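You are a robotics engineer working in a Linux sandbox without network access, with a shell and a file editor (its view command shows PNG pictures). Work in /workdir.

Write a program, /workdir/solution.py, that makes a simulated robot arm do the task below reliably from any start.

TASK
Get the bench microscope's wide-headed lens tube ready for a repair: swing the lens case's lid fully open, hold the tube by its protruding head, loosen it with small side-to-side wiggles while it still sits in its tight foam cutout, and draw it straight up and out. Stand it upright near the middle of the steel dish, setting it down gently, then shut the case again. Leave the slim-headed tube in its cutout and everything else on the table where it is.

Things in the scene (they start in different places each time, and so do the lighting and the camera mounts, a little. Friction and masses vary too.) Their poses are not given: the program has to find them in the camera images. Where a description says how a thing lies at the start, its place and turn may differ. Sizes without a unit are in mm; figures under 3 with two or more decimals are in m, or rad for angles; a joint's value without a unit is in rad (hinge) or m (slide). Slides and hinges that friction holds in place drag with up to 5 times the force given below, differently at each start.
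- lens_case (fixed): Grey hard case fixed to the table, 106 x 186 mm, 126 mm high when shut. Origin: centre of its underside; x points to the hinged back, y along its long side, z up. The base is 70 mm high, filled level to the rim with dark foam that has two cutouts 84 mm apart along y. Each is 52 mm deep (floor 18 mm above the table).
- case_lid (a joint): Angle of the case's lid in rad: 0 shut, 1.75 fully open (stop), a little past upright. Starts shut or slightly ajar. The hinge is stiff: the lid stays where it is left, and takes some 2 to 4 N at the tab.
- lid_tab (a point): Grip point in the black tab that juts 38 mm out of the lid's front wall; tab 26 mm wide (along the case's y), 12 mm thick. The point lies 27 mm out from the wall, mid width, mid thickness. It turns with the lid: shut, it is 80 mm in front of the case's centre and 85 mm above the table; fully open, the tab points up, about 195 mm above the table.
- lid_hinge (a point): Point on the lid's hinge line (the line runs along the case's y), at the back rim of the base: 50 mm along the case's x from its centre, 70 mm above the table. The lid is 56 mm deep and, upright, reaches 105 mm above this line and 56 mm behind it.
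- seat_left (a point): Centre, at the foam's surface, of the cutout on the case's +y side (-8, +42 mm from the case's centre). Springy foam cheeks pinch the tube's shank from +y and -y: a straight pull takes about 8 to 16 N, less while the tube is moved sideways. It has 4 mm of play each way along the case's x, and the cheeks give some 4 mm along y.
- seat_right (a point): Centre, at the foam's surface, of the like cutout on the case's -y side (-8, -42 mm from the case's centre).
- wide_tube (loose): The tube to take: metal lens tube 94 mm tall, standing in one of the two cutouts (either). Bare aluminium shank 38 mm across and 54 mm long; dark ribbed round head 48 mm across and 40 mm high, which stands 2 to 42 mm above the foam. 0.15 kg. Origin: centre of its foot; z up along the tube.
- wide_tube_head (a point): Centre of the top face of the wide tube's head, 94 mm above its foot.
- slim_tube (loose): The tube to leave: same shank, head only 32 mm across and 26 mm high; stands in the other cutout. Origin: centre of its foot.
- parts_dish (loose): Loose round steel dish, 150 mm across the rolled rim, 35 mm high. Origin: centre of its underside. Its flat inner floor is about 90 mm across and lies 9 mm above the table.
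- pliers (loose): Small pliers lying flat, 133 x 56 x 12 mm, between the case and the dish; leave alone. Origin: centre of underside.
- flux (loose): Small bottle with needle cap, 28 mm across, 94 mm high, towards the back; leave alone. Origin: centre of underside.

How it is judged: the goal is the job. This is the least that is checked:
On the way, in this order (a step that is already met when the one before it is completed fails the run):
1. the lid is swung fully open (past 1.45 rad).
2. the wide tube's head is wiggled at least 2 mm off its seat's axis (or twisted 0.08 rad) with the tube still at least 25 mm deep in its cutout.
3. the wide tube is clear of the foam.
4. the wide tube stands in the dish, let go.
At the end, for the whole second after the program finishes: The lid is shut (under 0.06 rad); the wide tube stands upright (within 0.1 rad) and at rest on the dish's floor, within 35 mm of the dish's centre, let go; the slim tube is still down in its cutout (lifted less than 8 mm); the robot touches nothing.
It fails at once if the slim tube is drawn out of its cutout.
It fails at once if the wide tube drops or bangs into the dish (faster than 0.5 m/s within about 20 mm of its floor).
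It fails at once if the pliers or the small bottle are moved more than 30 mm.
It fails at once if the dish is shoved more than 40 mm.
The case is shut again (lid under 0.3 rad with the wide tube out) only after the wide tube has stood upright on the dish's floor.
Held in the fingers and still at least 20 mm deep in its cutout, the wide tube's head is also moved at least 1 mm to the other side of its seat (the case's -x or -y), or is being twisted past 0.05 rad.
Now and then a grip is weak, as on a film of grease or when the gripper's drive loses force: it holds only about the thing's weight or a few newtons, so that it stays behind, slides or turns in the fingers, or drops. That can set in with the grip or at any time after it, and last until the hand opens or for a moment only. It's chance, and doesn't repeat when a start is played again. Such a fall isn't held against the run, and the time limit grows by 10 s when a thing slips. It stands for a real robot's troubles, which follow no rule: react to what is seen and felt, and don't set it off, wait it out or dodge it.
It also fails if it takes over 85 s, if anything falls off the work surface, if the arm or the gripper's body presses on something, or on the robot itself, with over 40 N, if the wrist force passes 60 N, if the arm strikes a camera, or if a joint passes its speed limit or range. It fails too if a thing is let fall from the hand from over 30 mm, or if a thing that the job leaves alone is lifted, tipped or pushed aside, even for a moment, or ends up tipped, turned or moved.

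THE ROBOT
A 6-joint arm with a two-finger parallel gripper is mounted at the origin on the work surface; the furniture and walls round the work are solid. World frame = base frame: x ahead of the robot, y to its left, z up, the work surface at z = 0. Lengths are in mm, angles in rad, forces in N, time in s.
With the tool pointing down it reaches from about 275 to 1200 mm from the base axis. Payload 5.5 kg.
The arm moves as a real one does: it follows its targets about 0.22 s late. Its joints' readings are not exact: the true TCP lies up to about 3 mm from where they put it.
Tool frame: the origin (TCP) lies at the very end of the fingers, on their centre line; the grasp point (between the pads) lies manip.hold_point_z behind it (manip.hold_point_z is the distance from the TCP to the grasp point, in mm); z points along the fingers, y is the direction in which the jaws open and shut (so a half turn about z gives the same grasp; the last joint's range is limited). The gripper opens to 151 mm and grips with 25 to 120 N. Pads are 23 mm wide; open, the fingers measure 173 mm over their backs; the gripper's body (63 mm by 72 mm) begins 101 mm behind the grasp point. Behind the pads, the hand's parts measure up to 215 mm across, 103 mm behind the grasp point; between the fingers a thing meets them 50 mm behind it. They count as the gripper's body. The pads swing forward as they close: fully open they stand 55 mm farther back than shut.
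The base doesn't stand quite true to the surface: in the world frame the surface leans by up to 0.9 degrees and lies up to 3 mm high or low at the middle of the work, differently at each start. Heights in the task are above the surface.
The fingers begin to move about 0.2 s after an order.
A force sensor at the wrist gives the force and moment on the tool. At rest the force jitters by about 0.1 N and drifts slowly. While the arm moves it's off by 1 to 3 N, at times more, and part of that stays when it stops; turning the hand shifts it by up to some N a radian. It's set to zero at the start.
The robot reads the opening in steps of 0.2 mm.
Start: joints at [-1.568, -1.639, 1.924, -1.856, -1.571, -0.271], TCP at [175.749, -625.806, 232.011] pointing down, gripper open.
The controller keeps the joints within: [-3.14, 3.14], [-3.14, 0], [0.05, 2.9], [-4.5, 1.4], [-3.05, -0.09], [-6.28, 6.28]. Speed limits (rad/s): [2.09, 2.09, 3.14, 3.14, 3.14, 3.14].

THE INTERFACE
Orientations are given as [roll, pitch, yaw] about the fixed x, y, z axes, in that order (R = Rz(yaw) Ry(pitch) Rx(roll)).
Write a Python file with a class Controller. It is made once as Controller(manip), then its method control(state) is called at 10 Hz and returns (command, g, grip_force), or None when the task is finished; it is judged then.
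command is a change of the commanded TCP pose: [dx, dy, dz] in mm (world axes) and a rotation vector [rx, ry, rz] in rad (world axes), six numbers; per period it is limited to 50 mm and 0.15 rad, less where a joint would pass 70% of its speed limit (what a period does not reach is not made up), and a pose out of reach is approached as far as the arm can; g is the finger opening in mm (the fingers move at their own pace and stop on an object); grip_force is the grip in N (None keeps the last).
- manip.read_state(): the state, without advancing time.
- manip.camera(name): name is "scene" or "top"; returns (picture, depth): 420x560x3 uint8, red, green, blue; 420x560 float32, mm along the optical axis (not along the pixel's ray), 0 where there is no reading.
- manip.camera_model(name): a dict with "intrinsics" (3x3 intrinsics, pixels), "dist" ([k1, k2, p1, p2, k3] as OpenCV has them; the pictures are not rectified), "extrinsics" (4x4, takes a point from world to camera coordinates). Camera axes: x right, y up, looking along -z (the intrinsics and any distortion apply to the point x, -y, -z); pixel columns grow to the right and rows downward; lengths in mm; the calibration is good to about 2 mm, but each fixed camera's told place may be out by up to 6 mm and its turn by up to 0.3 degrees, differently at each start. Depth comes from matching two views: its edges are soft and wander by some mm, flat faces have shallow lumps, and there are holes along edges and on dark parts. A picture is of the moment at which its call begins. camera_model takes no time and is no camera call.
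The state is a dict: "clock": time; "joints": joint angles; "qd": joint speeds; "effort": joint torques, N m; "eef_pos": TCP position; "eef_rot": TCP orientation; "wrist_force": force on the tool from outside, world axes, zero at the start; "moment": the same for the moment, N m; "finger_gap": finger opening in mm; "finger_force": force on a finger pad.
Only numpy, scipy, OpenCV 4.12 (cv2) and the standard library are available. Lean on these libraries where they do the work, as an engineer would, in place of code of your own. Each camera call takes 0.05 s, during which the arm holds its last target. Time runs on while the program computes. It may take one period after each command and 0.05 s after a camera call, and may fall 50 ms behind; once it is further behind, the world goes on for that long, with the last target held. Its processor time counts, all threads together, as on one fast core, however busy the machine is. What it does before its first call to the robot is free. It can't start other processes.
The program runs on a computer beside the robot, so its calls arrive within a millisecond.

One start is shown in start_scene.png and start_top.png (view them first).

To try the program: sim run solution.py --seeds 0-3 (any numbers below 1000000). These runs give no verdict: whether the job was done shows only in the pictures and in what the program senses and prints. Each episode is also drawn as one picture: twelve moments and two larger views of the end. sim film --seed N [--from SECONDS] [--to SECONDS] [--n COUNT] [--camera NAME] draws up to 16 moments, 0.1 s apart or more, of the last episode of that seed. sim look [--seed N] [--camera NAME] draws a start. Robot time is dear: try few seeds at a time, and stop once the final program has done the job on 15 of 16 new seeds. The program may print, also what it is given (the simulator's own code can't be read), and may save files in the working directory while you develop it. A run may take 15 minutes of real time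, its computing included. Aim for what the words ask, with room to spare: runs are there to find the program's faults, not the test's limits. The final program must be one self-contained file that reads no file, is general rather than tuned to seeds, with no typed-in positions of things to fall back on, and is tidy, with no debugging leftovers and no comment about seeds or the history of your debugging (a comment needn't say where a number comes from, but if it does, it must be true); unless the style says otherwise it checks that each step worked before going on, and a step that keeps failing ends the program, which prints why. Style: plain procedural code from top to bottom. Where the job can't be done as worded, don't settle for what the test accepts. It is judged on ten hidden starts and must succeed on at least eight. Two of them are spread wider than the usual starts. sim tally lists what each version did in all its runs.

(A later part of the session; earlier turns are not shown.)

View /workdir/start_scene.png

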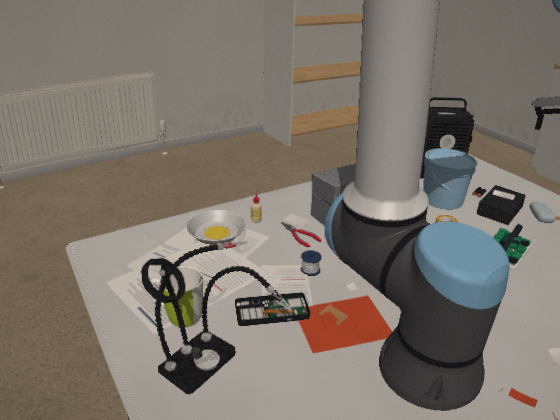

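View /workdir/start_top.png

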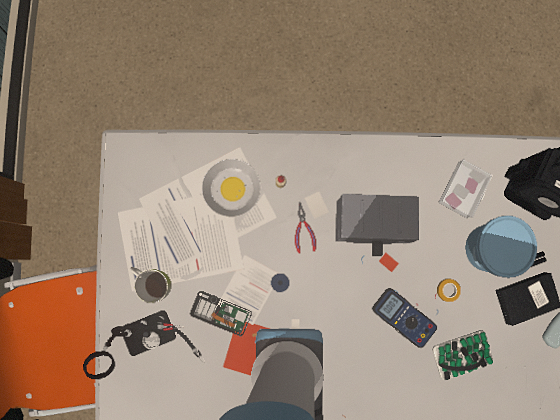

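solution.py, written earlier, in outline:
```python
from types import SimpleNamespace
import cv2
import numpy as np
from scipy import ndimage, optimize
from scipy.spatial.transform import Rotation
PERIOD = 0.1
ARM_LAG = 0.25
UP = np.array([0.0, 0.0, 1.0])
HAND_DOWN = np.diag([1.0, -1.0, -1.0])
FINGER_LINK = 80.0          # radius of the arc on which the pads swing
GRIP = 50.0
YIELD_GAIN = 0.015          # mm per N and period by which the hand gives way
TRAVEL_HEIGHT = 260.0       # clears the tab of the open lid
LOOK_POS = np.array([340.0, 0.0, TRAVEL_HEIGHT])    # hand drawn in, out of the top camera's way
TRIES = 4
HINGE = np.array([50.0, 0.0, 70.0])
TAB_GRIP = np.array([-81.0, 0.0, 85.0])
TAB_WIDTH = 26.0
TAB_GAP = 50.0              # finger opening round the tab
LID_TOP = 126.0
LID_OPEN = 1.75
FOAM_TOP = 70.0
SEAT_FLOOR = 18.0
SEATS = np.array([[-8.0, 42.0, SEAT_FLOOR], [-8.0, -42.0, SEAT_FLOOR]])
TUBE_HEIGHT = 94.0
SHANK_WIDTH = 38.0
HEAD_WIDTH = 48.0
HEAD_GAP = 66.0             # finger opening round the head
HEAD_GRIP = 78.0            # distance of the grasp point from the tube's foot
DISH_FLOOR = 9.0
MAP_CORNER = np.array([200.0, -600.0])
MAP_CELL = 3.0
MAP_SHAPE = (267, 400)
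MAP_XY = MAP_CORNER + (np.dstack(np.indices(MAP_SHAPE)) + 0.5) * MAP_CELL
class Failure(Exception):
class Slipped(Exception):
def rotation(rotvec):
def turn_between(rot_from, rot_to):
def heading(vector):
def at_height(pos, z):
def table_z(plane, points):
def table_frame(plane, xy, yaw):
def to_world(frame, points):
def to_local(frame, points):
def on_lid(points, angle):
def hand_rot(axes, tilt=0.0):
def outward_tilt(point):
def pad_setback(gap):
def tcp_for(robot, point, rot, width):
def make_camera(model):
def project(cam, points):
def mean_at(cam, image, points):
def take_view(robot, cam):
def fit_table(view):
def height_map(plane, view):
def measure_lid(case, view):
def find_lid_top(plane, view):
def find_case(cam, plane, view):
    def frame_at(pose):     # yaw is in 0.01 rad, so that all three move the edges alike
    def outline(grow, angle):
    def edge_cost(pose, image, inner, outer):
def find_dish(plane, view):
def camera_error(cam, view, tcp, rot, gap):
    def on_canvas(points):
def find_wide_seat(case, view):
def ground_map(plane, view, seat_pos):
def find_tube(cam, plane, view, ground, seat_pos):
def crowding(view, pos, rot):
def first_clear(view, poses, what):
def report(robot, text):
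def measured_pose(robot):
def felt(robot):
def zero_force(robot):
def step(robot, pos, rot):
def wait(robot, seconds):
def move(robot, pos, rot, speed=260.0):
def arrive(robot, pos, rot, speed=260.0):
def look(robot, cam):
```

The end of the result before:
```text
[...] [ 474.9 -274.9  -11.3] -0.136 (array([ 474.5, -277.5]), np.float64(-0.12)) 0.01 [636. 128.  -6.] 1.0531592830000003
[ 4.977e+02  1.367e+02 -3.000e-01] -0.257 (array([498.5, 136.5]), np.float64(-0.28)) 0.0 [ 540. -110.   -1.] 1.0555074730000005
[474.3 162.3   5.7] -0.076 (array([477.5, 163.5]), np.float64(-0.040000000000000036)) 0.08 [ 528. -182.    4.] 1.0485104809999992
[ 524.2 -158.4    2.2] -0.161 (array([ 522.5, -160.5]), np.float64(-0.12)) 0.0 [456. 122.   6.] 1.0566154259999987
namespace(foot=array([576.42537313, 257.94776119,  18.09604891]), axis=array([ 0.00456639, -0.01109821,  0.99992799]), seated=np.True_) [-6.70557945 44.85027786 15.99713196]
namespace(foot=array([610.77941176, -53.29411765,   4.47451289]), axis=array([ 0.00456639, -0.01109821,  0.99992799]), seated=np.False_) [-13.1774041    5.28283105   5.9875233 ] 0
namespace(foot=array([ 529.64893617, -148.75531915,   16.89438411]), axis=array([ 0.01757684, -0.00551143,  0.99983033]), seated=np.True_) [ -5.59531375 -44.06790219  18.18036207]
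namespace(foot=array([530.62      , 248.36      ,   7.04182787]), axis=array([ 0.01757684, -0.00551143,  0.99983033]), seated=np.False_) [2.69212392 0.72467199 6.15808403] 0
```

```bash
cd /workdir; python3 - <<'E'
from solution import *
import pickle
np.set_printoptions(suppress=True,linewidth=220,precision=2,floatmode='fixed',sign=' ')
D=pickle.load(open('data/r_13618.pkl','rb'));case=D['case']
for i,(st,pos,rot,gap,grip,z,name) in enumerate(D['log']):
    if 18.5<st['clock']<34 and (i%3==0 or st['clock']>32.7):
        print('%.1f'%st['clock'],name[-14:],to_local(case,st['eef_pos']),(st['wrist_force']-z)@case.rot,st['moment']@case.rot,st['finger_gap'],round(st['finger_force']))
E
sim film --seed 0 --from 26 --to 34 --n 12
```

```text
18.5 be/arrive/move [ -7.88  41.98 133.16] [-0.10  0.18 -0.50] [-0.03  0.01 -0.00] 66.048 0
18.8 be/arrive/move [ -7.83  42.07 111.56] [-0.19  1.06  0.27] [-0.04  0.01 -0.00] 66.048 0
19.1 be/arrive/wait [-7.97 41.99 86.33] [-0.00 -0.28 -0.49] [-0.04  0.02 -0.00] 66.048 0
19.4 be/arrive/wait [-8.05 41.96 76.32] [ 0.10  0.32 -0.20] [-0.04  0.02 -0.01] 66.048 0
19.7 ube/grasp/wait [-8.00 41.99 75.38] [ 0.10  0.14  0.24] [-0.04  0.02  0.01] 66.048 0
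20.0 raw_tube/grasp [-7.89 42.18 75.57] [-2.12  0.57  4.22] [ 0.12  0.93  0.01] 47.04 26
20.3 ube/grasp/wait [-7.91 42.19 75.57] [-2.16  0.62  4.81] [ 0.10  0.88 -0.00] 47.04 26
20.6 aw_tube/wiggle [-7.78 42.32 75.82] [-3.87 -0.09  9.29] [-0.11  1.63 -0.02] 46.080000000000005 62
20.9 aw_tube/wiggle [-7.78 43.93 75.81] [-5.18 -5.15 12.07] [-2.12  2.06 -0.02] 46.080000000000005 62
21.2 aw_tube/wiggle [-7.73 44.73 75.81] [-3.97 -2.28 10.11] [-0.95  1.70  0.01] 46.080000000000005 62
21.5 aw_tube/wiggle [-7.77 41.05 75.83] [-2.88  5.18  5.85] [ 1.91  1.04 -0.02] 46.080000000000005 62
21.8 aw_tube/wiggle [-7.79 39.96 75.83] [-2.97  4.05  7.02] [ 1.41  1.30 -0.04] 46.080000000000005 62
22.1 aw_tube/wiggle [-7.78 43.64 75.80] [-4.94 -4.35 11.98] [-1.86  2.00 -0.00] 46.080000000000005 62
22.4 aw_tube/wiggle [-7.76 44.69 75.80] [-4.22 -2.28 10.26] [-1.03  1.73  0.02] 46.080000000000005 62
22.7 aw_tube/wiggle [-7.77 41.06 75.83] [-2.69  5.03  6.04] [ 1.94  1.06 -0.02] 46.080000000000005 62
23.0 aw_tube/wiggle [-7.81 39.97 75.83] [-3.27  3.84  7.20] [ 1.41  1.29 -0.03] 46.080000000000005 62
23.3 aw_tube/wiggle [-6.33 42.00 75.88] [-14.48  -1.62  21.13] [-0.84  5.94 -0.05] 46.080000000000005 63
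23.6 aw_tube/wiggle [-5.51 42.47 75.90] [-10.01  -0.06  16.17] [-0.13  4.34 -0.02] 46.080000000000005 63
23.9 aw_tube/wiggle [-8.21 42.28 76.08] [10.55  1.17 -2.44] [ 0.43 -4.37  0.04] 46.080000000000005 62
24.2 aw_tube/wiggle [-9.43 42.26 76.12] [ 6.72  1.05  1.32] [ 0.36 -2.86  0.03] 46.080000000000005 62
24.5 aw_tube/wiggle [-6.78 42.44 75.90] [-16.25  -1.19  23.40] [-0.56  6.73 -0.03] 46.080000000000005 64
24.8 aw_tube/wiggle [-5.60 42.63 75.93] [-11.12   1.17  16.79] [ 0.34  4.69 -0.00] 46.080000000000005 64
25.1 aw_tube/wiggle [-8.23 42.29 76.08] [10.42  1.08 -2.38] [ 0.41 -4.37  0.04] 46.080000000000005 62
25.4 draw_tube/move [-9.42 42.26 76.12] [ 6.44  1.08  1.42] [ 0.34 -2.85  0.02] 46.080000000000005 62
25.7 draw_tube/move [-8.63 42.09 76.10] [-0.40  1.47 -6.16] [ 0.61  0.05 -0.00] 45.888 63
26.0 draw_tube/move [-8.98 41.79 81.50] [  0.37   1.96 -12.00] [ 0.95 -0.12  0.00] 45.888 63
26.3 draw_tube/move [-8.96 41.81 93.64] [  0.36   1.91 -12.05] [ 0.95 -0.03 -0.01] 45.888 63
26.6 draw_tube/move [ -8.89  41.83 108.66] [ -0.20   2.49 -11.87] [ 0.95 -0.07 -0.00] 45.888 63
26.9 draw_tube/move [ -8.82  41.86 122.57] [  0.18   2.29 -11.55] [ 0.96 -0.09  0.00] 45.888 63
27.2 draw_tube/move [ -8.07  42.00 132.38] [ 0.03  0.12 -1.84] [-0.04  0.02  0.01] 45.888 64
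27.5 draw_tube/move [ -8.29  41.89 143.86] [ 0.39  0.10 -2.50] [-0.04  0.02  0.00] 45.888 64
27.8 d_in_dish/move [ -7.65  41.99 179.33] [-0.48  0.78 -0.59] [ 0.04  0.06 -0.01] 45.888 64
28.1 d_in_dish/move [   3.44   18.78  189.63] [-0.65  2.28 -1.69] [ 0.25  0.16  0.02] 45.888 64
28.4 d_in_dish/move [ 43.32 -61.40 191.50] [-1.44 -0.66 -1.35] [ 0.06  0.06  0.01] 45.888 64
28.7 d_in_dish/move [  92.61 -163.48  192.89] [-0.23 -0.79 -1.75] [-0.22 -0.10 -0.00] 45.888 65
29.0 sh/arrive/move [ 122.71 -229.38  193.55] [ 0.44 -1.03 -1.18] [-0.31 -0.13 -0.01] 45.888 65
29.3 sh/arrive/move [ 128.97 -242.78  173.06] [ 0.36  0.15  0.28] [-0.06 -0.02  0.01] 45.888 65
29.6 sh/arrive/wait [ 129.72 -244.47  121.35] [-0.44  0.14 -3.80] [-0.04 -0.00  0.01] 45.888 65
29.9 sh/arrive/wait [ 129.54 -244.77  100.26] [ 0.02  0.21 -1.91] [-0.03  0.00  0.00] 45.888 65
30.2 stand_in_dish [ 129.66 -244.81   98.28] [ 0.11  0.06  0.02] [-0.04 -0.01  0.02] 45.888 65
30.5 stand_in_dish [ 129.67 -244.78   95.46] [ 0.20 -0.11  0.24] [-0.04  0.01  0.01] 45.888 65
30.8 stand_in_dish [ 129.67 -244.79   91.38] [ 0.34  0.29  0.06] [-0.02 -0.03 -0.01] 45.888 65
31.1 stand_in_dish [ 129.67 -244.78   87.20] [ 0.19 -0.08  0.09] [-0.04 -0.01 -0.00] 45.888 65
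31.4 stand_in_dish [ 129.66 -244.80   82.98] [ 0.11 -0.18  0.12] [-0.03 -0.00  0.01] 45.888 65
31.7 stand_in_dish [ 129.66 -244.80   78.79] [ 0.10  0.34  0.31] [-0.03 -0.00  0.01] 45.888 65
32.0 stand_in_dish [ 129.65 -244.79   74.62] [ 0.06  0.25  0.09] [-0.03 -0.02  0.01] 45.888 65
32.3 stand_in_dish [ 129.65 -244.79   72.34] [ 0.04  0.04 -0.09] [-0.03 -0.00 -0.00] 45.888 65
32.6 stand_in_dish [ 129.67 -244.80   71.06] [ 0.26 -0.14  0.01] [-0.04  0.00 -0.01] 45.888 65
32.7 stand_in_dish [ 129.66 -244.79   70.65] [ 0.11  0.05  0.10] [-0.03  0.01  0.01] 45.888 65
32.8 stand_in_dish [ 129.67 -244.80   70.25] [-0.01 -0.03  0.12] [-0.03  0.00 -0.01] 45.888 65
32.9 stand_in_dish [ 129.65 -244.79   69.84] [-0.00 -0.15  0.14] [-0.03 -0.00  0.00] 45.888 65
33.0 stand_in_dish [ 129.68 -244.81   69.46] [-0.32  0.03  1.57] [-0.04  0.09  0.01] 45.888 65
33.1 stand_in_dish [ 129.86 -244.80   69.27] [-1.40  0.42  6.05] [ 0.04  0.69  0.00] 45.888 66
33.2 release/wait [ 130.06 -244.83   69.17] [-1.93  0.35  8.94] [ 0.07  0.96  0.00] 45.888 66
33.3 release/wait [ 130.04 -244.82   69.29] [-0.95  0.17  4.83] [-0.02  0.46 -0.01] 45.888 66
33.4 release/wait [ 129.93 -244.81   69.39] [-0.08  0.03  2.48] [-0.07  0.12  0.01] 45.888 66
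33.5 release/wait [ 129.84 -244.81   69.43] [ 0.00  0.08  1.86] [-0.04  0.03  0.02] 60.288000000000004 0
33.6 look/move [ 129.87 -244.80   69.53] [ 0.10  0.20  1.67] [-0.04  0.00  0.01] 74.49600000000001 0
33.7 look/move [ 129.83 -244.82   69.71] [-0.06  0.20  1.18] [-0.03  0.01  0.01] 75.072 0
33.8 look/move [ 129.66 -244.77   71.70] [ 0.60  0.11  0.58] [-0.04  0.03 -0.00] 75.072 0
33.9 look/move [ 129.54 -244.72   78.53] [ 0.54 -0.15  0.38] [-0.03  0.02 -0.00] 75.072 0
picture: /workdir/pics/part_0_0.png
```

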